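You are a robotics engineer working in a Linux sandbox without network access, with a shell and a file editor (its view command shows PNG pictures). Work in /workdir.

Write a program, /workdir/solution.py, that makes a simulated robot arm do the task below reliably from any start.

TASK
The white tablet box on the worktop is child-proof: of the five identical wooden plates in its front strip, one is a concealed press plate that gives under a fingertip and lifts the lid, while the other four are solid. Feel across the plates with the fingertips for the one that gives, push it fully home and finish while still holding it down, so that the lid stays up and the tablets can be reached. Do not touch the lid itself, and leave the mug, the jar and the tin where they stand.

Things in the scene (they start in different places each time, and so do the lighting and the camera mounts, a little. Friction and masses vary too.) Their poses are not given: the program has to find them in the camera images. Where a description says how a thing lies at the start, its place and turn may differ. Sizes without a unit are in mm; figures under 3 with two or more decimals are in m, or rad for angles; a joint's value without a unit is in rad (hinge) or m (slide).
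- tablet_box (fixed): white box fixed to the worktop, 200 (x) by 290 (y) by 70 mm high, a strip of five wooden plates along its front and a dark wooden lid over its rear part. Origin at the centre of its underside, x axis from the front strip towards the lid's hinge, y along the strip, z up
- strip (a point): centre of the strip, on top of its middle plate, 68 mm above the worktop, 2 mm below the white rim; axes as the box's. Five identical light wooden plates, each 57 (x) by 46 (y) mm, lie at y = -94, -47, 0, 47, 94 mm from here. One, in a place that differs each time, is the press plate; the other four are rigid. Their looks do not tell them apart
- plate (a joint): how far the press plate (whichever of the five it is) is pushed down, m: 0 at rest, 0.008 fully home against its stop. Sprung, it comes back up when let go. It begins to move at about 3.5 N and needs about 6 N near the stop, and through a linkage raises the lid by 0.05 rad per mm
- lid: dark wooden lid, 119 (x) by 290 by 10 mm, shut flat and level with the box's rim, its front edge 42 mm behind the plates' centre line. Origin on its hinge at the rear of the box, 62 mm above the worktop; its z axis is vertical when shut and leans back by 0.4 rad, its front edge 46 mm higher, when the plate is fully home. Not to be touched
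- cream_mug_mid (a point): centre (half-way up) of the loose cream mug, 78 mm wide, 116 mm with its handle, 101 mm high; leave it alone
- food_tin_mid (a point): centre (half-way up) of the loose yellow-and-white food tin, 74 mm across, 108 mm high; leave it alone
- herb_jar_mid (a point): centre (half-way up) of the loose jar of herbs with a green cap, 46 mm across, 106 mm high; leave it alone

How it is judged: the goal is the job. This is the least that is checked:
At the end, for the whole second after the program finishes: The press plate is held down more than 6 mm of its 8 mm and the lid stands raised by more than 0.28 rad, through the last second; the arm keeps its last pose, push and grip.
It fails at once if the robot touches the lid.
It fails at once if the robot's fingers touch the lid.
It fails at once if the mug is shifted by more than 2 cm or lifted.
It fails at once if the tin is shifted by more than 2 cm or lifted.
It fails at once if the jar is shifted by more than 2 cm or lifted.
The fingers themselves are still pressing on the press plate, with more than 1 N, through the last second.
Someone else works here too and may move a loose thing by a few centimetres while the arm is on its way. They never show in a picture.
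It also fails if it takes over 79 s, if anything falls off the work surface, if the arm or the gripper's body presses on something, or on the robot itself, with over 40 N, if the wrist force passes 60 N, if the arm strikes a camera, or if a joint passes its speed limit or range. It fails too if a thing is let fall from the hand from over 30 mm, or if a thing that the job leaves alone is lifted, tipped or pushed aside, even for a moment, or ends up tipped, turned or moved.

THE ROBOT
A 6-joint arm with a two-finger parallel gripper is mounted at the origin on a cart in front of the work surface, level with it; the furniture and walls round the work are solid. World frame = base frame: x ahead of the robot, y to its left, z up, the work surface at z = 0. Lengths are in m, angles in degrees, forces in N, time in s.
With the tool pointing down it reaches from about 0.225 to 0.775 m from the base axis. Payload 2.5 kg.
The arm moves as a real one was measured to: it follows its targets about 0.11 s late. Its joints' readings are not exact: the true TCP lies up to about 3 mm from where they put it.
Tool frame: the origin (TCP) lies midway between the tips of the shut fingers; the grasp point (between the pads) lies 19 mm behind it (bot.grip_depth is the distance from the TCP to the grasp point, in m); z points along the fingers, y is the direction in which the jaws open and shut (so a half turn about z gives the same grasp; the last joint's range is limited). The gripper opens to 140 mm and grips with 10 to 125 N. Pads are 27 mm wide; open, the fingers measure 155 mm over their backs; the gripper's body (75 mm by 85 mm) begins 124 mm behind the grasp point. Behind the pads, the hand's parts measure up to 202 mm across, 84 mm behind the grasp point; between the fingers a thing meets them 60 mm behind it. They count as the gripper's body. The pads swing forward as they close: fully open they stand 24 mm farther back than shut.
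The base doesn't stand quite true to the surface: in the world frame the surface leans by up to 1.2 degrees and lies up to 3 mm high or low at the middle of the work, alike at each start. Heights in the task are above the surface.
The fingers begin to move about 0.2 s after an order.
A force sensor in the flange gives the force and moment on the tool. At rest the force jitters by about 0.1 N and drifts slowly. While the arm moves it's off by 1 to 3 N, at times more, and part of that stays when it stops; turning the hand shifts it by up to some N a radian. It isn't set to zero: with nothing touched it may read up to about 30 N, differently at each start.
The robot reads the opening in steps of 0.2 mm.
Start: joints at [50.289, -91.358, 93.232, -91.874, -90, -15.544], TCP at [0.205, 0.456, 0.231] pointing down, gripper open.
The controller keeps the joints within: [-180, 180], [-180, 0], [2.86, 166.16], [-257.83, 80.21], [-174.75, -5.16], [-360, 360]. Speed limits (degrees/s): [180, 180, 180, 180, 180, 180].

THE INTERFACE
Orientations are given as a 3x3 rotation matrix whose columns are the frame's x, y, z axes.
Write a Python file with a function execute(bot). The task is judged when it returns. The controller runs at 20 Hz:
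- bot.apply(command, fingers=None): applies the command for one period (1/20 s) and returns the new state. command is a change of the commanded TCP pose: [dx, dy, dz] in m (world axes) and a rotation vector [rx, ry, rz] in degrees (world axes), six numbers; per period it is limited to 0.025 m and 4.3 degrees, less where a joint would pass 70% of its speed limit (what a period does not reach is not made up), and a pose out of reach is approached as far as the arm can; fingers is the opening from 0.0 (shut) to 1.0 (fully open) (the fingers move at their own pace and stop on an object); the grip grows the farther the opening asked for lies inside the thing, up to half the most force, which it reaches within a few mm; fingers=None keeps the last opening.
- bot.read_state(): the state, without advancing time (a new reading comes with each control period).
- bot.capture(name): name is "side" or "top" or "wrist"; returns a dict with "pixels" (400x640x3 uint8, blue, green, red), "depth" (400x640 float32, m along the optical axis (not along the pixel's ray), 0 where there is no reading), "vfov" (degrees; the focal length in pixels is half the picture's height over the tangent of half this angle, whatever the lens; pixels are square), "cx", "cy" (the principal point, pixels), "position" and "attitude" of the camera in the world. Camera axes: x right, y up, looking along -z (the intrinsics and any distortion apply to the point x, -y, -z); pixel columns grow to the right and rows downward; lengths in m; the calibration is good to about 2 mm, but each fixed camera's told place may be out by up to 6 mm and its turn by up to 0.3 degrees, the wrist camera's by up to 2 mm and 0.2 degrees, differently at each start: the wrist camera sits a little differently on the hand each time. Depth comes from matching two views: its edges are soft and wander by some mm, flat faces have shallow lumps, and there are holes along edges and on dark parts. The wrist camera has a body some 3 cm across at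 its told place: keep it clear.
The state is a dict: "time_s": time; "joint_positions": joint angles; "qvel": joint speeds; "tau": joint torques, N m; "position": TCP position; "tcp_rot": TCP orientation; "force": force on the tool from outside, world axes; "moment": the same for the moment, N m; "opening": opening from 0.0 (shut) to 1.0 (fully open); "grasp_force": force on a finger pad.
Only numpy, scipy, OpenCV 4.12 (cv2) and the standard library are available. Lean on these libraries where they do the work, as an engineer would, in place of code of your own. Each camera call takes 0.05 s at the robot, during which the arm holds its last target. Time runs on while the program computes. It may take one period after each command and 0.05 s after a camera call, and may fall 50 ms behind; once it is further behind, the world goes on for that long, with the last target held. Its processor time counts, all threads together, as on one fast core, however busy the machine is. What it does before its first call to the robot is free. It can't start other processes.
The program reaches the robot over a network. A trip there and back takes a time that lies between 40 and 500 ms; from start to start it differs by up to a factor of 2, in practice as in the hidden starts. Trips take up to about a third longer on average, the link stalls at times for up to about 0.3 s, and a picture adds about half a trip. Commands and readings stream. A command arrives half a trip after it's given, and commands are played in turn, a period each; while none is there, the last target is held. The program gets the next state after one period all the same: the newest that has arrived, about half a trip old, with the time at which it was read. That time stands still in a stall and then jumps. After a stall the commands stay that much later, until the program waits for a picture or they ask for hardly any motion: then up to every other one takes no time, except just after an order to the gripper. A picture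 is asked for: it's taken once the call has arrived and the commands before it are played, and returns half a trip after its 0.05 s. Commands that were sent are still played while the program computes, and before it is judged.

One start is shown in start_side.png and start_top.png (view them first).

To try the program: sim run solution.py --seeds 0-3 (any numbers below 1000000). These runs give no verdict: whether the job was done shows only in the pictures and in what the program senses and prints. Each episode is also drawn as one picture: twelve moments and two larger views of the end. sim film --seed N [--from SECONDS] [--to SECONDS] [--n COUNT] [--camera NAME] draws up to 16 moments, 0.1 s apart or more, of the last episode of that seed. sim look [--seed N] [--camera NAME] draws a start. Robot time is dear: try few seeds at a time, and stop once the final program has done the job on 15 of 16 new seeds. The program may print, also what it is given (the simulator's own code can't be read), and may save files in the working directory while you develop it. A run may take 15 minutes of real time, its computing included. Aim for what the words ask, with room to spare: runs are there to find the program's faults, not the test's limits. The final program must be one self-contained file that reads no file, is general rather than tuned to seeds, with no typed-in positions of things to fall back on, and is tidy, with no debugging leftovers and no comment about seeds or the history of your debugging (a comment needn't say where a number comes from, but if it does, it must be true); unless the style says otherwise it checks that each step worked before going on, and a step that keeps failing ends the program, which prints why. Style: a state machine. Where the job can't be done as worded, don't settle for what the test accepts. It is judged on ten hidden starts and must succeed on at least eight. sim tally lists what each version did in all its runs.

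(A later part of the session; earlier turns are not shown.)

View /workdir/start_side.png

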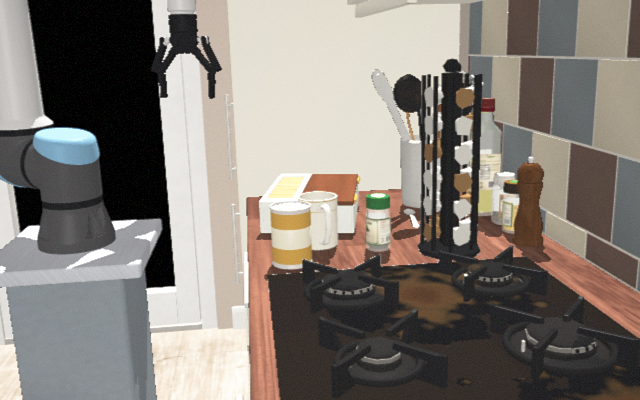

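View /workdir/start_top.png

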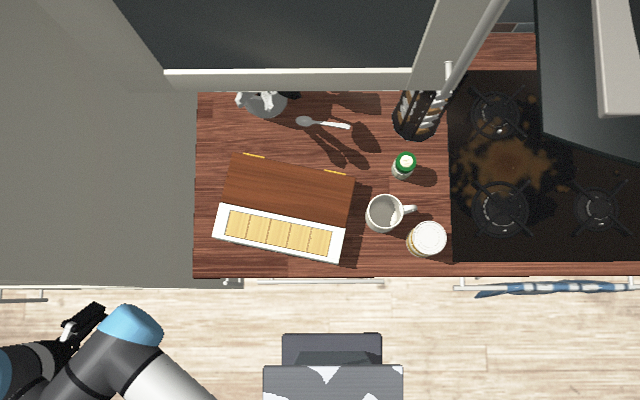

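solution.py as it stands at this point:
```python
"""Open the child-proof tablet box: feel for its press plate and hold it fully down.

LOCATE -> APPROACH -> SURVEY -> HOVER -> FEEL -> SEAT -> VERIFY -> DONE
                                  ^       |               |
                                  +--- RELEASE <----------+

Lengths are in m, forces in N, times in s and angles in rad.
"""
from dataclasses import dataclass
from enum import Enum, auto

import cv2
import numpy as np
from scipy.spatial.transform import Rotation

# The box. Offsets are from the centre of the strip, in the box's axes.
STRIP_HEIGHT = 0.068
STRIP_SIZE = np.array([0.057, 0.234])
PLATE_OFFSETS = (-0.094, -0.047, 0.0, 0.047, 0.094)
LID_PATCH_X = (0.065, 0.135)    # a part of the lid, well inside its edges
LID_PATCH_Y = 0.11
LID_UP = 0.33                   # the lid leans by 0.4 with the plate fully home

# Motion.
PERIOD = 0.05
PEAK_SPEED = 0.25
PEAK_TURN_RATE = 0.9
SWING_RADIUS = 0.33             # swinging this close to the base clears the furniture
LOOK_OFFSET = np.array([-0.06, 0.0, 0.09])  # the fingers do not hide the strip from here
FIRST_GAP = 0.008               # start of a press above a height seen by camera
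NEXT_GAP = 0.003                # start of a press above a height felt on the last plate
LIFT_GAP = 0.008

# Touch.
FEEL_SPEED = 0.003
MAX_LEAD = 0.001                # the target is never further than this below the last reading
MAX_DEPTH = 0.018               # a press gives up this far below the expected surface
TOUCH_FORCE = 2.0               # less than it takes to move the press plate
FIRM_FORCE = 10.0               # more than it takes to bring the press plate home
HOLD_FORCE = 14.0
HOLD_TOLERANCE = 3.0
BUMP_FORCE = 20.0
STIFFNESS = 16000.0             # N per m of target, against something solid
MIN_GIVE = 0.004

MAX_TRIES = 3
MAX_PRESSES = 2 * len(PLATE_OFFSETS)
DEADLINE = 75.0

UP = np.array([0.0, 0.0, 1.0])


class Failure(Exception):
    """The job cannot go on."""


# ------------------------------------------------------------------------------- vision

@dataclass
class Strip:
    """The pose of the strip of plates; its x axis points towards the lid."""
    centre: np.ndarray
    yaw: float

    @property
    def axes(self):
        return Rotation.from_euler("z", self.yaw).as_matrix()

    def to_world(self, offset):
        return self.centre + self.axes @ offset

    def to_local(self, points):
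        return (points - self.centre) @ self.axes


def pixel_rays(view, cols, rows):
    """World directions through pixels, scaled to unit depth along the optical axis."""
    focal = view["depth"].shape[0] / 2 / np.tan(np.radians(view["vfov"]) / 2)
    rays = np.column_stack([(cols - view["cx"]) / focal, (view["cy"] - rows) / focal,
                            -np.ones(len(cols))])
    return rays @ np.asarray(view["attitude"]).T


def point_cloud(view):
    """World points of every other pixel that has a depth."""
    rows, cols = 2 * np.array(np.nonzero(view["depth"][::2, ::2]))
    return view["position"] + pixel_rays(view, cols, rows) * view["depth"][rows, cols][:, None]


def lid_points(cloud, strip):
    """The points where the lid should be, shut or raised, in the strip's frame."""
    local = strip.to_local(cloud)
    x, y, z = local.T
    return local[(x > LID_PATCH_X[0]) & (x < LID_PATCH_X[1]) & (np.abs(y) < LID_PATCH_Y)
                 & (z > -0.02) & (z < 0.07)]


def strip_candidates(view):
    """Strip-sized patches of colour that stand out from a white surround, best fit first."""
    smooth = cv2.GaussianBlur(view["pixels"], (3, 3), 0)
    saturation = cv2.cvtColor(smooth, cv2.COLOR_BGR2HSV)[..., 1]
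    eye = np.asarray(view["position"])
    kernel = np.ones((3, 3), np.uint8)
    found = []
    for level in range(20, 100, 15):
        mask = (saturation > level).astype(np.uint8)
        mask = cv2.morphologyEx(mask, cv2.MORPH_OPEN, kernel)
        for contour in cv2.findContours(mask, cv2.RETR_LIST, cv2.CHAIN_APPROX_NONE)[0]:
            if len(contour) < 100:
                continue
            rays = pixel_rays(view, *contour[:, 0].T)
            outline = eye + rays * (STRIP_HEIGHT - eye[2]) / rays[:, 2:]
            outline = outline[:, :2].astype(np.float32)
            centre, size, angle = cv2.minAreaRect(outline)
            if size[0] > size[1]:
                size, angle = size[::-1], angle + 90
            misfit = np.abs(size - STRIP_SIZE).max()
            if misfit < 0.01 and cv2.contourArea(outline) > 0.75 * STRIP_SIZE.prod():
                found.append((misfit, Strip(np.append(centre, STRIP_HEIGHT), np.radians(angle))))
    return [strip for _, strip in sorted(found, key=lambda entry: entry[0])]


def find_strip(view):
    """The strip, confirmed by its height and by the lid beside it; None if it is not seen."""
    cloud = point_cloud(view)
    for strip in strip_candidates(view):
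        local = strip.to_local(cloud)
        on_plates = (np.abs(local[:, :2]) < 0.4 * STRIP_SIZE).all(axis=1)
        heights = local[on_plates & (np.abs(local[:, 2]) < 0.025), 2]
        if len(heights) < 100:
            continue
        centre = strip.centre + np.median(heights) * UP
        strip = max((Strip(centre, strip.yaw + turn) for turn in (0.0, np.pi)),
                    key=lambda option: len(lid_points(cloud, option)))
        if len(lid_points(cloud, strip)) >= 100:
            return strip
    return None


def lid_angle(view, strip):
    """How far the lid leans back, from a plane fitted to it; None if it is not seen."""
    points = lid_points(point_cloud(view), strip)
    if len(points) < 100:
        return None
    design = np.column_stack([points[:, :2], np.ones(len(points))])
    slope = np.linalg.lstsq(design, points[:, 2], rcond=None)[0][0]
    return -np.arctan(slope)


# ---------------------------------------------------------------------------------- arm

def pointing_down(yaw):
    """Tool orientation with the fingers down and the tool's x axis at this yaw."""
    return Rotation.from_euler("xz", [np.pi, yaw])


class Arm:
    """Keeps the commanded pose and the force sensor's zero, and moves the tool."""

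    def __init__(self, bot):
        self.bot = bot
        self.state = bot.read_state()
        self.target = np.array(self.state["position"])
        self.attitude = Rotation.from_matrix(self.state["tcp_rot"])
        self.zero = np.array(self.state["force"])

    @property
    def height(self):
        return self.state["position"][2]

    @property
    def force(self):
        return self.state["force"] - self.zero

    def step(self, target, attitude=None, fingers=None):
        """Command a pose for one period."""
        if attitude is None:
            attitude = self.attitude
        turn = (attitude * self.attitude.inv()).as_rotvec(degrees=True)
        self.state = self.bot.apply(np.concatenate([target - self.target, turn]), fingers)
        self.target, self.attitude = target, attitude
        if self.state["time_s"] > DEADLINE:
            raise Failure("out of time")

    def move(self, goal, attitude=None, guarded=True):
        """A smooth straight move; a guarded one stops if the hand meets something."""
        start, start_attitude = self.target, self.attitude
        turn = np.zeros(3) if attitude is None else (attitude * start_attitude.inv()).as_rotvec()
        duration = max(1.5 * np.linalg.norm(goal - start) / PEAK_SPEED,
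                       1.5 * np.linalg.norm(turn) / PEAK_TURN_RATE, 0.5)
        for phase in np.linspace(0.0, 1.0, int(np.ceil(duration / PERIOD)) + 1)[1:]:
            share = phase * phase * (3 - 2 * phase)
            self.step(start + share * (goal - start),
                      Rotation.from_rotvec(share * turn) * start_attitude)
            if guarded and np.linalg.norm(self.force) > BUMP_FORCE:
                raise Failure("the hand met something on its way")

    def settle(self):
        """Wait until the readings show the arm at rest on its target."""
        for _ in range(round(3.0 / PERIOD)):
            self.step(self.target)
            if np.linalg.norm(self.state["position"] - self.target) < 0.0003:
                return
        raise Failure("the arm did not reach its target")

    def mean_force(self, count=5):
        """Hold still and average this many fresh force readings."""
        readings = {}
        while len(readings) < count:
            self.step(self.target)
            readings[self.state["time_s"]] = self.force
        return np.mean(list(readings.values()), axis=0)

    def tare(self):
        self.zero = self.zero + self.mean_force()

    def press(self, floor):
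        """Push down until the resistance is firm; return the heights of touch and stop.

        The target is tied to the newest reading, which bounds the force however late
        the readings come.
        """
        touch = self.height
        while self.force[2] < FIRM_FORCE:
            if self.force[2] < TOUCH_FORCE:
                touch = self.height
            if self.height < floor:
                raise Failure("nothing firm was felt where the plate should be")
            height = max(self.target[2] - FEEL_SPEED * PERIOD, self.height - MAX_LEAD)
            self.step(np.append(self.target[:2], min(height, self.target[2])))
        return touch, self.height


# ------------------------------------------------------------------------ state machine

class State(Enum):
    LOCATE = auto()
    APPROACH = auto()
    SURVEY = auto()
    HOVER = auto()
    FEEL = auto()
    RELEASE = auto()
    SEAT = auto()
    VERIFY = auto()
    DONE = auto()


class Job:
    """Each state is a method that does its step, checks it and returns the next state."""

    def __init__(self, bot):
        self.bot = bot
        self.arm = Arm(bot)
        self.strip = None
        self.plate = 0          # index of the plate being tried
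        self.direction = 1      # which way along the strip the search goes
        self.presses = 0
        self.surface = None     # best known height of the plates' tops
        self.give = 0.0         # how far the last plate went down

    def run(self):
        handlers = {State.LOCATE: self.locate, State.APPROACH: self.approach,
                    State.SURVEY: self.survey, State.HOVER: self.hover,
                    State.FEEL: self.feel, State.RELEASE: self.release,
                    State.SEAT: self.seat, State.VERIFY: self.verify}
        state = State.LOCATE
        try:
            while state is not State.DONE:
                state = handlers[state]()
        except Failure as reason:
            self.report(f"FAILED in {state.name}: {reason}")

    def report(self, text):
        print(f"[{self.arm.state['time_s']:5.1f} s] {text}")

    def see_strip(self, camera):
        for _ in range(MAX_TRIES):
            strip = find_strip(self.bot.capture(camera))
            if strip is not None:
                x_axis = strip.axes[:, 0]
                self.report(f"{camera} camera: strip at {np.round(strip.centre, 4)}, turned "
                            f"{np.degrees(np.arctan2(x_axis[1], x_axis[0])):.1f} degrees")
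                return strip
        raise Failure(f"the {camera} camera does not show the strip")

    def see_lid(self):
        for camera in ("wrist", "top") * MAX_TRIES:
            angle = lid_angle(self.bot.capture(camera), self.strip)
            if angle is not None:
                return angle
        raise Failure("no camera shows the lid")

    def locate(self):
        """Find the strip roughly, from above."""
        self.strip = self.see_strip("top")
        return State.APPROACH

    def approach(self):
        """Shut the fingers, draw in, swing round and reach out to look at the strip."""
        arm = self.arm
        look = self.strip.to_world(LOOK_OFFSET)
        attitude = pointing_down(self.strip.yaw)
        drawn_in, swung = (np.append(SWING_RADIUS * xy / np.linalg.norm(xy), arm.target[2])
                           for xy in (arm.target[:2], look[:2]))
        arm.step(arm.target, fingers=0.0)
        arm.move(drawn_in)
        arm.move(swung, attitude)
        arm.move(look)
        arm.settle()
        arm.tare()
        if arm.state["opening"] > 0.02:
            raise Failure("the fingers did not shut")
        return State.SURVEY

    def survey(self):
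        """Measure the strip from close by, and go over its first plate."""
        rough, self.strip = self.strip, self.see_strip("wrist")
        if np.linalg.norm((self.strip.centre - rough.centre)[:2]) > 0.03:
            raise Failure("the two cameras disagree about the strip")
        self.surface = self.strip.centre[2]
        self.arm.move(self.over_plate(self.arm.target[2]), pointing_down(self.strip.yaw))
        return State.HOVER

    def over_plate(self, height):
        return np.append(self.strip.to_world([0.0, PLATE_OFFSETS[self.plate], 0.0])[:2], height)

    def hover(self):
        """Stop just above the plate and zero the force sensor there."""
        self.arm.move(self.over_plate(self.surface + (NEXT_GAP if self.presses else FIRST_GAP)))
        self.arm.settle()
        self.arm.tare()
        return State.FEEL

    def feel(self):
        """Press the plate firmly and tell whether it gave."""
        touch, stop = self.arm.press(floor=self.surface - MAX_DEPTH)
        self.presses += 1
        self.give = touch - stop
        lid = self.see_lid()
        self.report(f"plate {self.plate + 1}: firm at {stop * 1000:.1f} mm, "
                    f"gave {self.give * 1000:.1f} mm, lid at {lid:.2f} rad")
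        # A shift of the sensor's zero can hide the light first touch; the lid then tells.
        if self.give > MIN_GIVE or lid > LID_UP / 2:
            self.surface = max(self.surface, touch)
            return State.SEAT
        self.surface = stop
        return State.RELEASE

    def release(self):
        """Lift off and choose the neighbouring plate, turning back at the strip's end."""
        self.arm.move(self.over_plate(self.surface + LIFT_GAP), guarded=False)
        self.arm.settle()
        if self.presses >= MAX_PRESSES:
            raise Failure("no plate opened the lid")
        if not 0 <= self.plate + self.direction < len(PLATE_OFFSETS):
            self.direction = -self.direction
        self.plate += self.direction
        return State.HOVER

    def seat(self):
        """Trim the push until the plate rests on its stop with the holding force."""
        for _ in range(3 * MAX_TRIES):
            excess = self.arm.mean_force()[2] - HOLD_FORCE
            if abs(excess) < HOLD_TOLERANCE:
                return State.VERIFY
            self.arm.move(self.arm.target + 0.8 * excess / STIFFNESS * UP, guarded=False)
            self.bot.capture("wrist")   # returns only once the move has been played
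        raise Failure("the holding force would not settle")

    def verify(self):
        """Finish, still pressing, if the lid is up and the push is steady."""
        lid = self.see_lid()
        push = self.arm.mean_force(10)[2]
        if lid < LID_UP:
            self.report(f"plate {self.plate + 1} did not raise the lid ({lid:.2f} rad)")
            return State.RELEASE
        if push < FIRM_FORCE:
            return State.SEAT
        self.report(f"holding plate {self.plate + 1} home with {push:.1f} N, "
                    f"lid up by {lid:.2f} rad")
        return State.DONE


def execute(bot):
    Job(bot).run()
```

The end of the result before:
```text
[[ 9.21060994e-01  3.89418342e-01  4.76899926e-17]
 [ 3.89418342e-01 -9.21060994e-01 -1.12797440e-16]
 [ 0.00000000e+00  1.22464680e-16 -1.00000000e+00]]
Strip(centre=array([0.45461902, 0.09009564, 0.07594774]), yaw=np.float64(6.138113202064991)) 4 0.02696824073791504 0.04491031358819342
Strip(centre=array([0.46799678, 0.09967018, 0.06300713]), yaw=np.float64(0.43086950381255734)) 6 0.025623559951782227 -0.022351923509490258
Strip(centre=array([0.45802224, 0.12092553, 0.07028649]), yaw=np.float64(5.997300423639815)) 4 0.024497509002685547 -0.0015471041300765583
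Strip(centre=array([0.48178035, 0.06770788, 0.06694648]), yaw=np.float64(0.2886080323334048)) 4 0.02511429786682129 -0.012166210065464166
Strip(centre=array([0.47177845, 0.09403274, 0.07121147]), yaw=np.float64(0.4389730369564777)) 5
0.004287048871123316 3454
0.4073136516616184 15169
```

```bash
cd /workdir; python3 - <<'E'
s=open('solution.py').read()
s=s.replace('''            self.bot.capture("wrist")   # returns only once the move has been played
''','''            self.arm.catch_up()
''')
s=s.replace('''    def mean_force(self''','''    def catch_up(self):
        """Wait until all commands are played: a picture is only taken after them."""
        self.bot.capture("wrist")

    def mean_force(self''')
open('solution.py','w').write(s)
E
sim run solution.py --seeds 0,2,3,4 || sim run solution.py --seeds 2-5
```

```text
seed 0: ran (18.5 s)
  peaks (forces smoothed over 0.04 s; joint_speed as a share of its limit): {'wrist_N': 21.82, 'joint_speed': 0.2}
  printed:
    [  0.0 s] top camera: strip at [0.458  0.1209 0.0703], turned -16.4 degrees
    [  5.2 s] wrist camera: strip at [0.4543 0.1213 0.0707], turned -15.7 degrees
    [ 14.4 s] plate 1: firm at 62.7 mm, gave 8.3 mm, lid at 0.40 rad
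    [ 17.0 s] holding plate 1 home with 14.5 N, lid up by 0.40 rad
seed 2: ran (29.58 s)
  peaks (forces smoothed over 0.04 s; joint_speed as a share of its limit): {'wrist_N': 26.38, 'joint_speed': 0.21}
  printed:
    [  0.0 s] top camera: strip at [0.4546 0.0901 0.0759], turned -8.3 degrees
    [  5.0 s] wrist camera: strip at [0.4495 0.0881 0.0706], turned -8.0 degrees
    [ 10.4 s] plate 1: firm at 71.2 mm, gave 0.1 mm, lid at -0.01 rad
    [ 14.3 s] plate 2: firm at 70.7 mm, gave 0.3 mm, lid at -0.01 rad
    [ 18.2 s] plate 3: firm at 70.3 mm, gave 0.3 mm, lid at -0.01 rad
    [ 25.7 s] plate 4: firm at 61.9 mm, gave 8.3 mm, lid at 0.40 rad
    [ 28.1 s] holding plate 4 home with 14.9 N, lid up by 0.40 rad
seed 3: ran (24.76 s)
  peaks (forces smoothed over 0.04 s; joint_speed as a share of its limit): {'wrist_N': 20.91, 'joint_speed': 0.28}
  printed:
    [  0.0 s] top camera: strip at [0.4818 0.0677 0.0669], turned 16.5 degrees
    [  4.9 s] wrist camera: strip at [0.4827 0.0732 0.0715], turned 16.8 degrees
    [ 11.2 s] plate 1: firm at 71.7 mm, gave 0.2 mm, lid at -0.00 rad
    [ 20.5 s] plate 2: firm at 63.1 mm, gave 8.4 mm, lid at 0.40 rad
    [ 23.2 s] holding plate 2 home with 14.9 N, lid up by 0.40 rad
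seed 4: ran (23.26 s)
  peaks (forces smoothed over 0.04 s; joint_speed as a share of its limit): {'wrist_N': 25.17, 'joint_speed': 0.2}
  printed:
    [  0.0 s] top camera: strip at [0.4792 0.0711 0.0644], turned -30.8 degrees
    [  5.9 s] wrist camera: strip at [0.4867 0.07   0.0707], turned -29.9 degrees
    [ 11.4 s] plate 1: firm at 71.3 mm, gave 0.2 mm, lid at -0.01 rad
    [ 19.1 s] plate 2: firm at 62.9 mm, gave 8.4 mm, lid at 0.40 rad
    [ 21.7 s] holding plate 2 home with 15.1 N, lid up by 0.39 rad
seed 0 drawn, picture: /workdir/pics/film_9_0.png
seed 2 drawn, picture: /workdir/pics/film_9_2.png
seed 3 drawn, picture: /workdir/pics/film_9_3.png
seed 4 drawn, picture: /workdir/pics/film_9_4.png
4 run
```

View /workdir/pics/film_9_4.png

```bash
cd /workdir; sim film --seed 2 --from 0.5 --to 6.5 --n 12 --camera top
```

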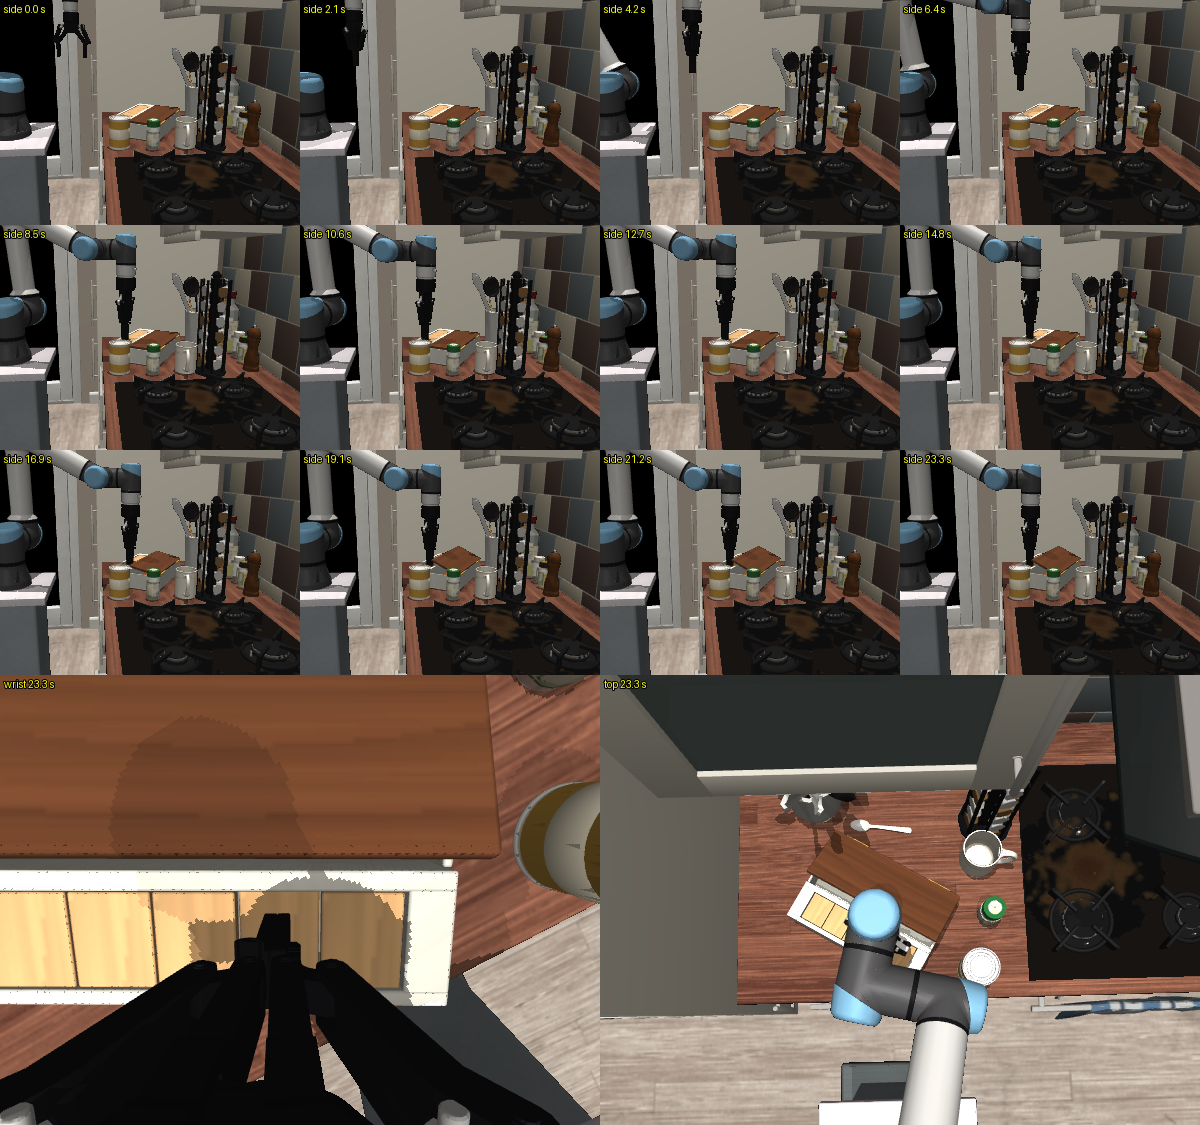

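```text
picture: /workdir/pics/part_0_2.png
```

View /workdir/pics/part_0_2.png

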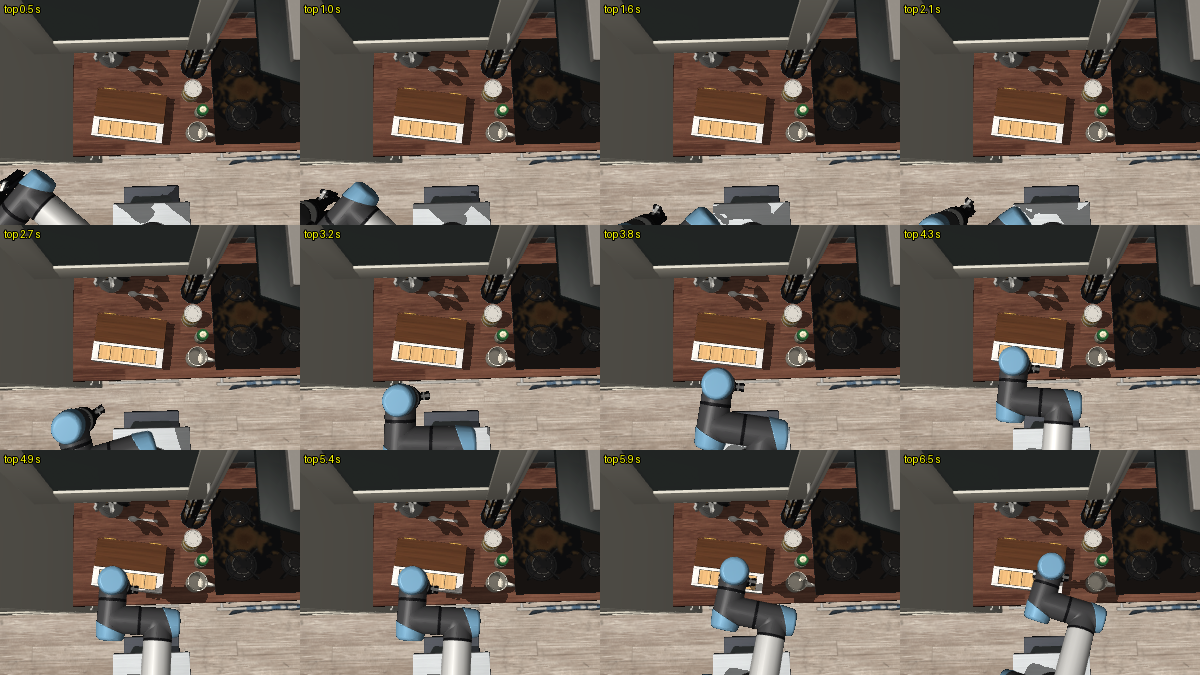

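```bash
cd /workdir; sed -i 's/^FEEL_SPEED = 0.003/FEEL_SPEED = 0.002/' solution.py; sim run solution.py --seeds 100-107
```

```text
seed 100: ran (25.54 s)
  peaks (forces smoothed over 0.04 s; joint_speed as a share of its limit): {'wrist_N': 27.35, 'joint_speed': 0.21}
  printed:
    [  0.0 s] top camera: strip at [0.4393 0.0867 0.0657], turned -10.1 degrees
    [  5.0 s] wrist camera: strip at [0.442  0.0958 0.0714], turned -10.1 degrees
    [ 12.0 s] plate 1: firm at 71.0 mm, gave 0.2 mm, lid at -0.01 rad
    [ 21.2 s] plate 2: firm at 62.5 mm, gave 8.2 mm, lid at 0.40 rad
    [ 23.9 s] holding plate 2 home with 14.6 N, lid up by 0.40 rad
seed 101: ran (26.11 s)
  peaks (forces smoothed over 0.04 s; joint_speed as a share of its limit): {'wrist_N': 26.25, 'joint_speed': 0.2}
  printed:
    [  0.0 s] top camera: strip at [0.4575 0.1117 0.0718], turned -8.8 degrees
    [  5.1 s] wrist camera: strip at [0.4573 0.1126 0.0724], turned -8.3 degrees
    [ 12.8 s] plate 1: firm at 71.0 mm, gave 0.2 mm, lid at -0.01 rad
    [ 21.8 s] plate 2: firm at 62.5 mm, gave 8.3 mm, lid at 0.40 rad
    [ 24.5 s] holding plate 2 home with 14.6 N, lid up by 0.40 rad
seed 102: ran (37.48 s)
  peaks (forces smoothed over 0.04 s; joint_speed as a share of its limit): {'wrist_N': 22.93, 'joint_speed': 0.28}
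  printed:
    [  0.0 s] top camera: strip at [0.4796 0.0775 0.0667], turned 25.2 degrees
    [  4.7 s] wrist camera: strip at [0.4748 0.0737 0.071 ], turned 25.8 degrees
    [ 11.2 s] plate 1: firm at 71.7 mm, gave 0.1 mm, lid at -0.00 rad
    [ 15.9 s] plate 2: firm at 71.1 mm, gave 0.2 mm, lid at -0.00 rad
    [ 20.4 s] plate 3: firm at 70.6 mm, gave 0.2 mm, lid at -0.00 rad
    [ 24.9 s] plate 4: firm at 70.1 mm, gave 0.2 mm, lid at -0.00 rad
    [ 33.5 s] plate 5: firm at 61.4 mm, gave 8.2 mm, lid at 0.40 rad
    [ 36.0 s] holding plate 5 home with 14.8 N, lid up by 0.40 rad
seed 103: ran (25.2 s)
  peaks (forces smoothed over 0.04 s; joint_speed as a share of its limit): {'wrist_N': 23.68, 'joint_speed': 0.2}
  printed:
    [  0.0 s] top camera: strip at [0.443  0.1554 0.0707], turned -1.5 degrees
    [  4.8 s] wrist camera: strip at [0.4432 0.1437 0.0733], turned -1.1 degrees
    [ 12.9 s] plate 1: firm at 70.7 mm, gave 0.2 mm, lid at -0.01 rad
    [ 21.4 s] plate 2: firm at 62.1 mm, gave 8.3 mm, lid at 0.40 rad
    [ 23.7 s] holding plate 2 home with 14.5 N, lid up by 0.40 rad
seed 104: ran (22.85 s)
  peaks (forces smoothed over 0.04 s; joint_speed as a share of its limit): {'wrist_N': 23.51, 'joint_speed': 0.29}
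  printed:
    [  0.0 s] top camera: strip at [0.4476 0.02   0.063 ], turned 2.3 degrees
    [  4.7 s] wrist camera: strip at [0.4543 0.0197 0.0704], turned 2.6 degrees
    [ 10.4 s] plate 1: firm at 72.0 mm, gave 0.2 mm, lid at -0.01 rad
    [ 18.9 s] plate 2: firm at 63.4 mm, gave 8.3 mm, lid at 0.40 rad
    [ 21.4 s] holding plate 2 home with 14.7 N, lid up by 0.40 rad
seed 105: ran (36.69 s)
  peaks (forces smoothed over 0.04 s; joint_speed as a share of its limit): {'wrist_N': 24.2, 'joint_speed': 0.2}
  printed:
    [  0.0 s] top camera: strip at [0.4567 0.1549 0.0694], turned -16.5 degrees
    [  5.2 s] wrist camera: strip at [0.4528 0.1446 0.0712], turned -15.7 degrees
    [ 12.2 s] plate 1: firm at 70.5 mm, gave 0.2 mm, lid at -0.01 rad
    [ 16.5 s] plate 2: firm at 70.2 mm, gave 0.1 mm, lid at -0.01 rad
    [ 20.9 s] plate 3: firm at 69.8 mm, gave 0.1 mm, lid at -0.01 rad
    [ 25.5 s] plate 4: firm at 69.5 mm, gave 0.1 mm, lid at -0.01 rad
    [ 33.9 s] plate 5: firm at 61.0 mm, gave 8.2 mm, lid at 0.39 rad
    [ 35.3 s] holding plate 5 home with 15.8 N, lid up by 0.39 rad
seed 106: ran (28.94 s)
  peaks (forces smoothed over 0.04 s; joint_speed as a share of its limit): {'wrist_N': 23.32, 'joint_speed': 0.29}
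  printed:
    [  0.0 s] top camera: strip at [0.4373 0.0211 0.0683], turned 14.3 degrees
    [  4.9 s] wrist camera: strip at [0.4406 0.0253 0.0731], turned 14.7 degrees
    [ 12.2 s] plate 1: firm at 71.9 mm, gave 0.2 mm, lid at -0.00 rad
    [ 16.6 s] plate 2: firm at 71.4 mm, gave 0.2 mm, lid at -0.00 rad
    [ 25.1 s] plate 3: firm at 62.8 mm, gave 8.2 mm, lid at 0.40 rad
    [ 27.5 s] holding plate 3 home with 14.4 N, lid up by 0.40 rad
seed 107: ran (19.07 s)
  peaks (forces smoothed over 0.04 s; joint_speed as a share of its limit): {'wrist_N': 21.05, 'joint_speed': 0.28}
  printed:
    [  0.0 s] top camera: strip at [0.4247 0.0344 0.0685], turned -2.9 degrees
    [  4.7 s] wrist camera: strip at [0.4256 0.0392 0.0713], turned -2.3 degrees
    [ 15.2 s] plate 1: firm at 63.5 mm, gave 8.3 mm, lid at 0.40 rad
    [ 17.6 s] holding plate 1 home with 14.5 N, lid up by 0.40 rad
seed 100 drawn, picture: /workdir/pics/film_17_100.png
seed 101 drawn, picture: /workdir/pics/film_17_101.png
seed 102 drawn, picture: /workdir/pics/film_17_102.png
seed 103 drawn, picture: /workdir/pics/film_17_103.png
seed 104 drawn, picture: /workdir/pics/film_17_104.png
seed 105 drawn, picture: /workdir/pics/film_17_105.png
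seed 106 drawn, picture: /workdir/pics/film_17_106.png
seed 107 drawn, picture: /workdir/pics/film_17_107.png
8 run
```

```bash
cd /workdir; sim run solution.py --seeds 108-115
```

View /workdir/pics/film_17_105.png

```text
seed 108: ran (27.43 s)
  peaks (forces smoothed over 0.04 s; joint_speed as a share of its limit): {'wrist_N': 21.65, 'joint_speed': 0.26}
  printed:
    [  0.0 s] top camera: strip at [0.4915 0.0678 0.0692], turned -1.5 degrees
    [  4.8 s] wrist camera: strip at [0.4914 0.073  0.0706], turned -1.0 degrees
    [ 10.9 s] plate 1: firm at 71.7 mm, gave 0.1 mm, lid at -0.01 rad
    [ 15.2 s] plate 2: firm at 71.2 mm, gave 0.1 mm, lid at -0.01 rad
    [ 23.7 s] plate 3: firm at 62.7 mm, gave 8.3 mm, lid at 0.40 rad
    [ 26.0 s] holding plate 3 home with 14.6 N, lid up by 0.40 rad
seed 109: ran (19.32 s)
  peaks (forces smoothed over 0.04 s; joint_speed as a share of its limit): {'wrist_N': 21.67, 'joint_speed': 0.28}
  printed:
    [  0.0 s] top camera: strip at [0.4296 0.0253 0.0677], turned -0.9 degrees
    [  4.8 s] wrist camera: strip at [0.4349 0.0321 0.0704], turned -0.5 degrees
    [ 15.2 s] plate 1: firm at 63.6 mm, gave 8.3 mm, lid at 0.40 rad
    [ 17.8 s] holding plate 1 home with 14.3 N, lid up by 0.40 rad
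seed 110: ran (30.03 s)
  peaks (forces smoothed over 0.04 s; joint_speed as a share of its limit): {'wrist_N': 25.69, 'joint_speed': 0.2}
  printed:
    [  0.0 s] top camera: strip at [0.4463 0.1346 0.0684], turned -10.0 degrees
    [  5.1 s] wrist camera: strip at [0.4572 0.1366 0.0718], turned -9.5 degrees
    [ 12.5 s] plate 1: firm at 70.7 mm, gave 0.1 mm, lid at -0.01 rad
    [ 17.1 s] plate 2: firm at 70.3 mm, gave 0.1 mm, lid at -0.01 rad
    [ 25.8 s] plate 3: firm at 61.8 mm, gave 8.2 mm, lid at 0.40 rad
    [ 28.5 s] holding plate 3 home with 14.8 N, lid up by 0.39 rad
seed 111: ran (39.76 s)
  peaks (forces smoothed over 0.04 s; joint_speed as a share of its limit): {'wrist_N': 28.02, 'joint_speed': 0.2}
  printed:
    [  0.0 s] top camera: strip at [0.4155 0.1185 0.0669], turned -4.4 degrees
    [  4.8 s] wrist camera: strip at [0.4162 0.1242 0.0715], turned -3.7 degrees
    [ 12.0 s] plate 1: firm at 70.7 mm, gave 0.2 mm, lid at -0.01 rad
    [ 16.8 s] plate 2: firm at 70.2 mm, gave 0.1 mm, lid at -0.01 rad
    [ 21.5 s] plate 3: firm at 69.8 mm, gave 0.2 mm, lid at -0.01 rad
    [ 26.3 s] plate 4: firm at 69.3 mm, gave 0.1 mm, lid at -0.01 rad
    [ 35.4 s] plate 5: firm at 60.8 mm, gave 8.3 mm, lid at 0.40 rad
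    [ 38.2 s] holding plate 5 home with 14.9 N, lid up by 0.40 rad
seed 112: ran (26.39 s)
  peaks (forces smoothed over 0.04 s; joint_speed as a share of its limit): {'wrist_N': 26.48, 'joint_speed': 0.23}
  printed:
    [  0.0 s] top camera: strip at [0.4492 0.0485 0.0643], turned -11.1 degrees
    [  5.1 s] wrist camera: strip at [0.4498 0.0414 0.0723], turned -10.7 degrees
    [ 12.4 s] plate 1: firm at 71.6 mm, gave 0.2 mm, lid at -0.01 rad
    [ 22.0 s] plate 2: firm at 63.1 mm, gave 8.4 mm, lid at 0.40 rad
    [ 24.8 s] holding plate 2 home with 14.8 N, lid up by 0.40 rad
seed 113: ran (34.5 s)
  peaks (forces smoothed over 0.04 s; joint_speed as a share of its limit): {'wrist_N': 28.07, 'joint_speed': 0.2}
  printed:
    [  0.0 s] top camera: strip at [0.429  0.1466 0.0634], turned -5.1 degrees
    [  4.9 s] wrist camera: strip at [0.4259 0.1429 0.0725], turned -4.6 degrees
    [ 12.6 s] plate 1: firm at 70.5 mm, gave 0.2 mm, lid at -0.01 rad
    [ 17.2 s] plate 2: firm at 70.1 mm, gave 0.1 mm, lid at -0.01 rad
    [ 21.8 s] plate 3: firm at 69.6 mm, gave 0.1 mm, lid at -0.01 rad
    [ 30.5 s] plate 4: firm at 61.1 mm, gave 8.3 mm, lid at 0.40 rad
    [ 33.0 s] holding plate 4 home with 14.9 N, lid up by 0.40 rad
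seed 114: ran (19.33 s)
  peaks (forces smoothed over 0.04 s; joint_speed as a share of its limit): {'wrist_N': 21.18, 'joint_speed': 0.25}
  printed:
    [  0.0 s] top camera: strip at [0.4559 0.0368 0.0678], turned -9.7 degrees
    [  4.9 s] wrist camera: strip at [0.4655 0.0421 0.0703], turned -9.2 degrees
    [ 15.1 s] plate 1: firm at 63.6 mm, gave 8.3 mm, lid at 0.40 rad
    [ 17.7 s] holding plate 1 home with 14.6 N, lid up by 0.40 rad
seed 115: ran (25.22 s)
  peaks (forces smoothed over 0.04 s; joint_speed as a share of its limit): {'wrist_N': 28.28, 'joint_speed': 0.2}
  printed:
    [  0.0 s] top camera: strip at [0.4186 0.1378 0.0659], turned -8.8 degrees
    [  5.2 s] wrist camera: strip at [0.424  0.1395 0.0698], turned -8.3 degrees
    [ 11.7 s] plate 1: firm at 70.5 mm, gave 0.2 mm, lid at -0.01 rad
    [ 20.8 s] plate 2: firm at 61.9 mm, gave 8.3 mm, lid at 0.40 rad
    [ 23.6 s] holding plate 2 home with 14.6 N, lid up by 0.39 rad
seed 108 drawn, picture: /workdir/pics/film_25_108.png
seed 109 drawn, picture: /workdir/pics/film_25_109.png
seed 110 drawn, picture: /workdir/pics/film_25_110.png
seed 111 drawn, picture: /workdir/pics/film_25_111.png
seed 112 drawn, picture: /workdir/pics/film_25_112.png
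seed 113 drawn, picture: /workdir/pics/film_25_113.png
seed 114 drawn, picture: /workdir/pics/film_25_114.png
seed 115 drawn, picture: /workdir/pics/film_25_115.png
8 run
```

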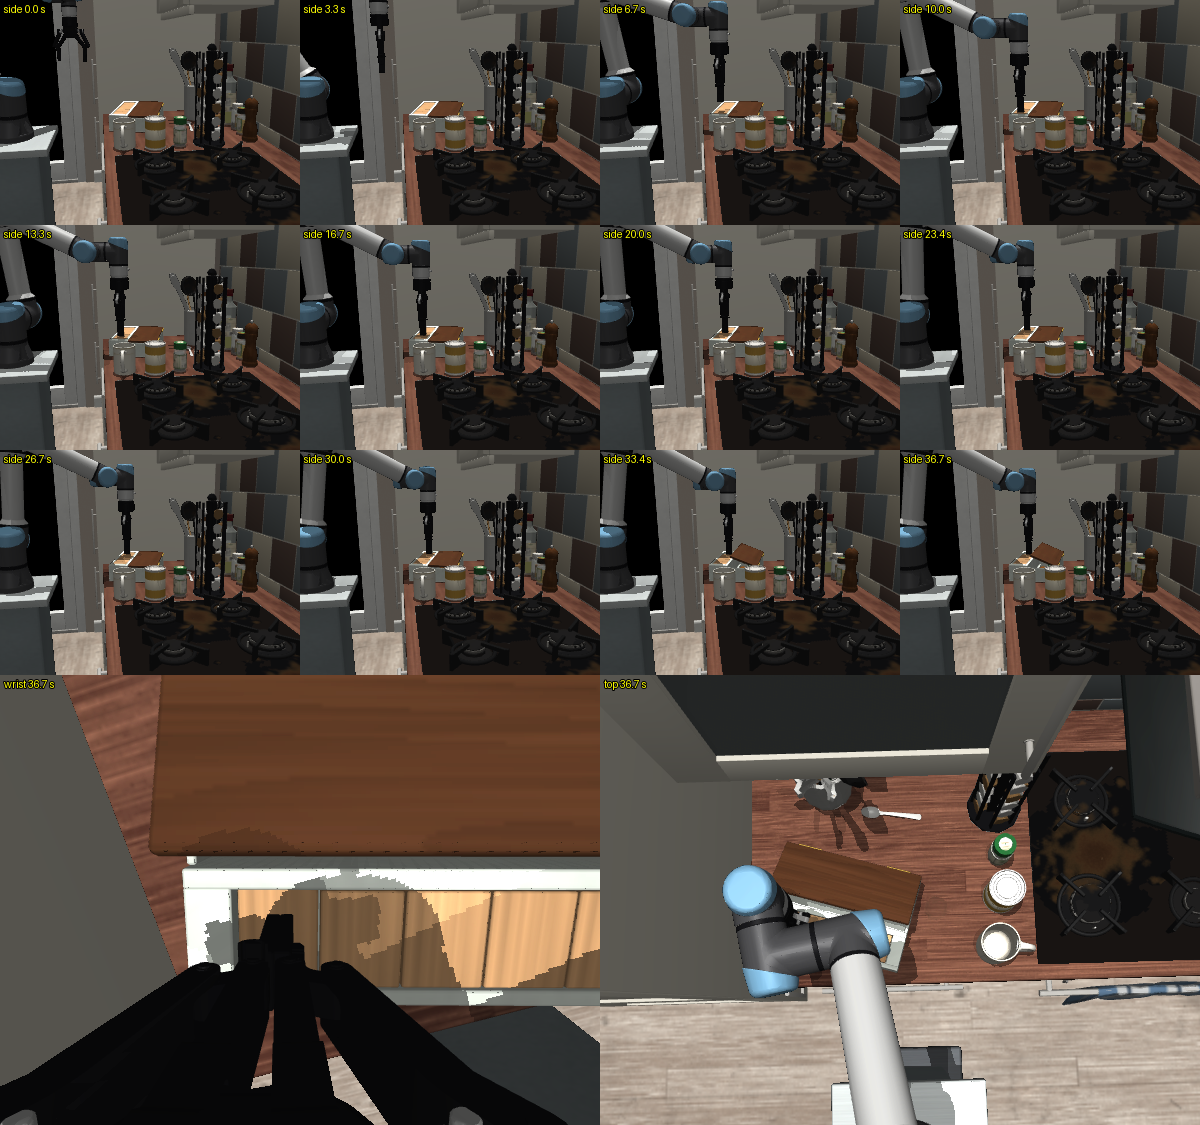

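```bash
cd /workdir; python3 - <<'E'
import cv2,glob,numpy as np
T=[]
for s in range(100,116):
    im=cv2.imread(glob.glob(f'pics/film_*_{s}.png')[0])
    a=im[70:180,80:230];b=im[520:630,980:1130]
    t=np.hstack([cv2.resize(np.vstack([a,b]),(205,300)),cv2.resize(im[675:,:600],(400,300))])
    cv2.putText(t,str(s),(210,20),0,.7,(0,255,255),2);T.append(t)
cv2.imwrite('dev/o.png',np.vstack([np.hstack(T[i:i+4]) for i in range(0,16,4)]))
E
sim tally
```

View /workdir/dev/o.png

```text
version 1, dev/grab.py: 4 runs, on seeds 0-3; peak wrist force 0 N, highest fall 0 mm, largest shift of a thing to be left alone 0 mm
version 2, dev/e1.py: 1 runs, on seeds 1; peak wrist force 20 N, highest fall 0 mm, largest shift of a thing to be left alone 0 mm
version 3, solution.py: 4 runs, on seeds 0,2-4; peak wrist force 26 N, highest fall 0 mm, largest shift of a thing to be left alone 0 mm
version 4, solution.py as it stands: 16 runs, on seeds 100-115; peak wrist force 28 N, highest fall 0 mm, largest shift of a thing to be left alone 0 mm
```

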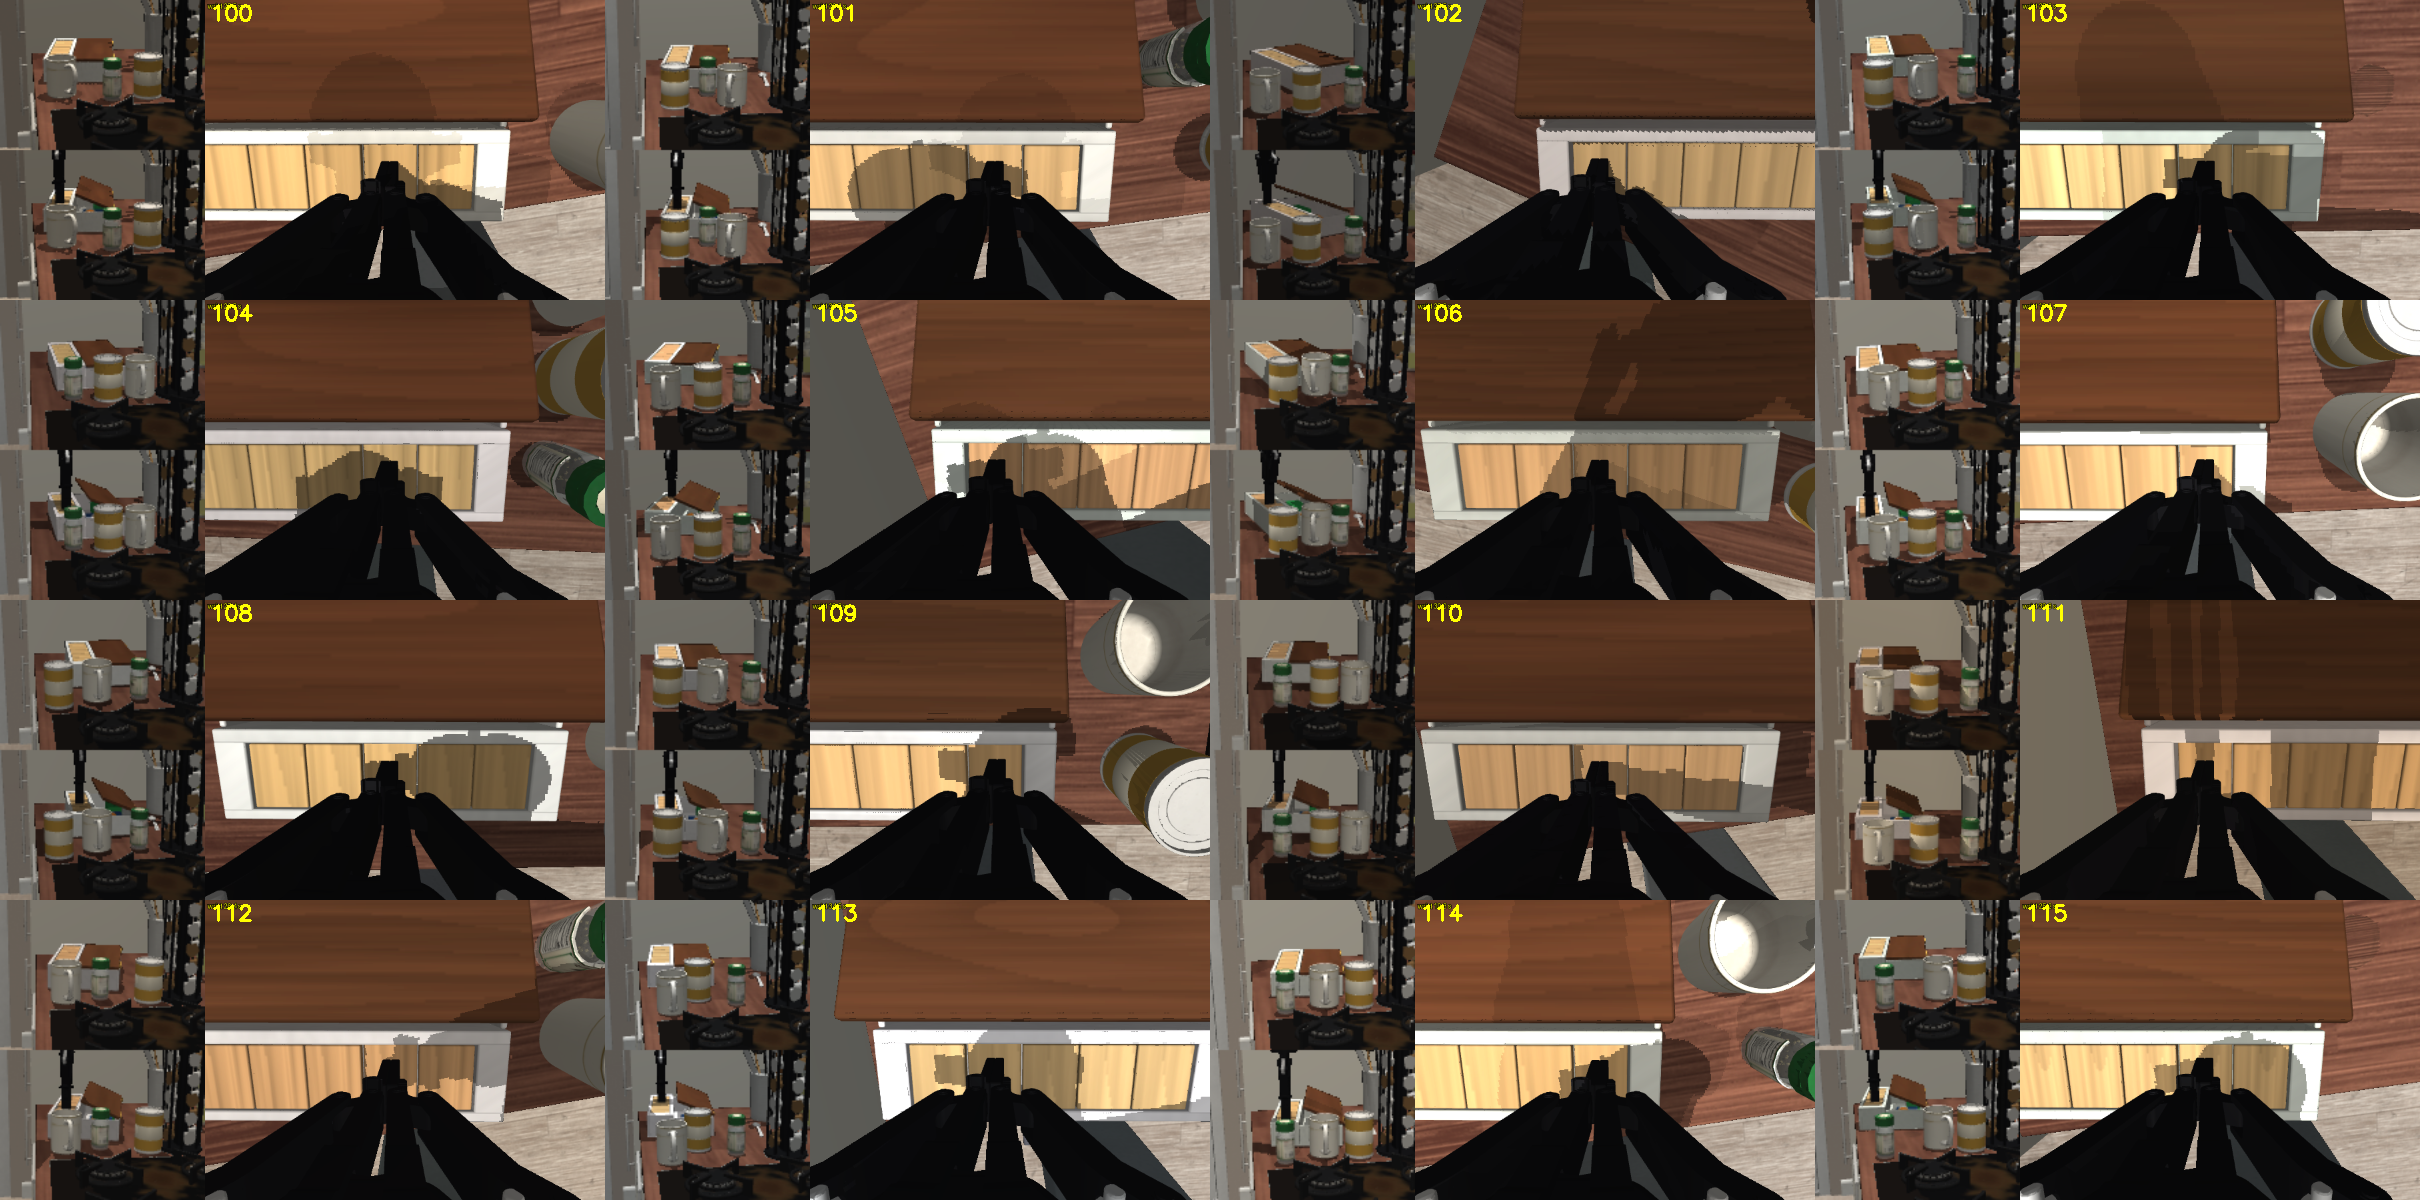

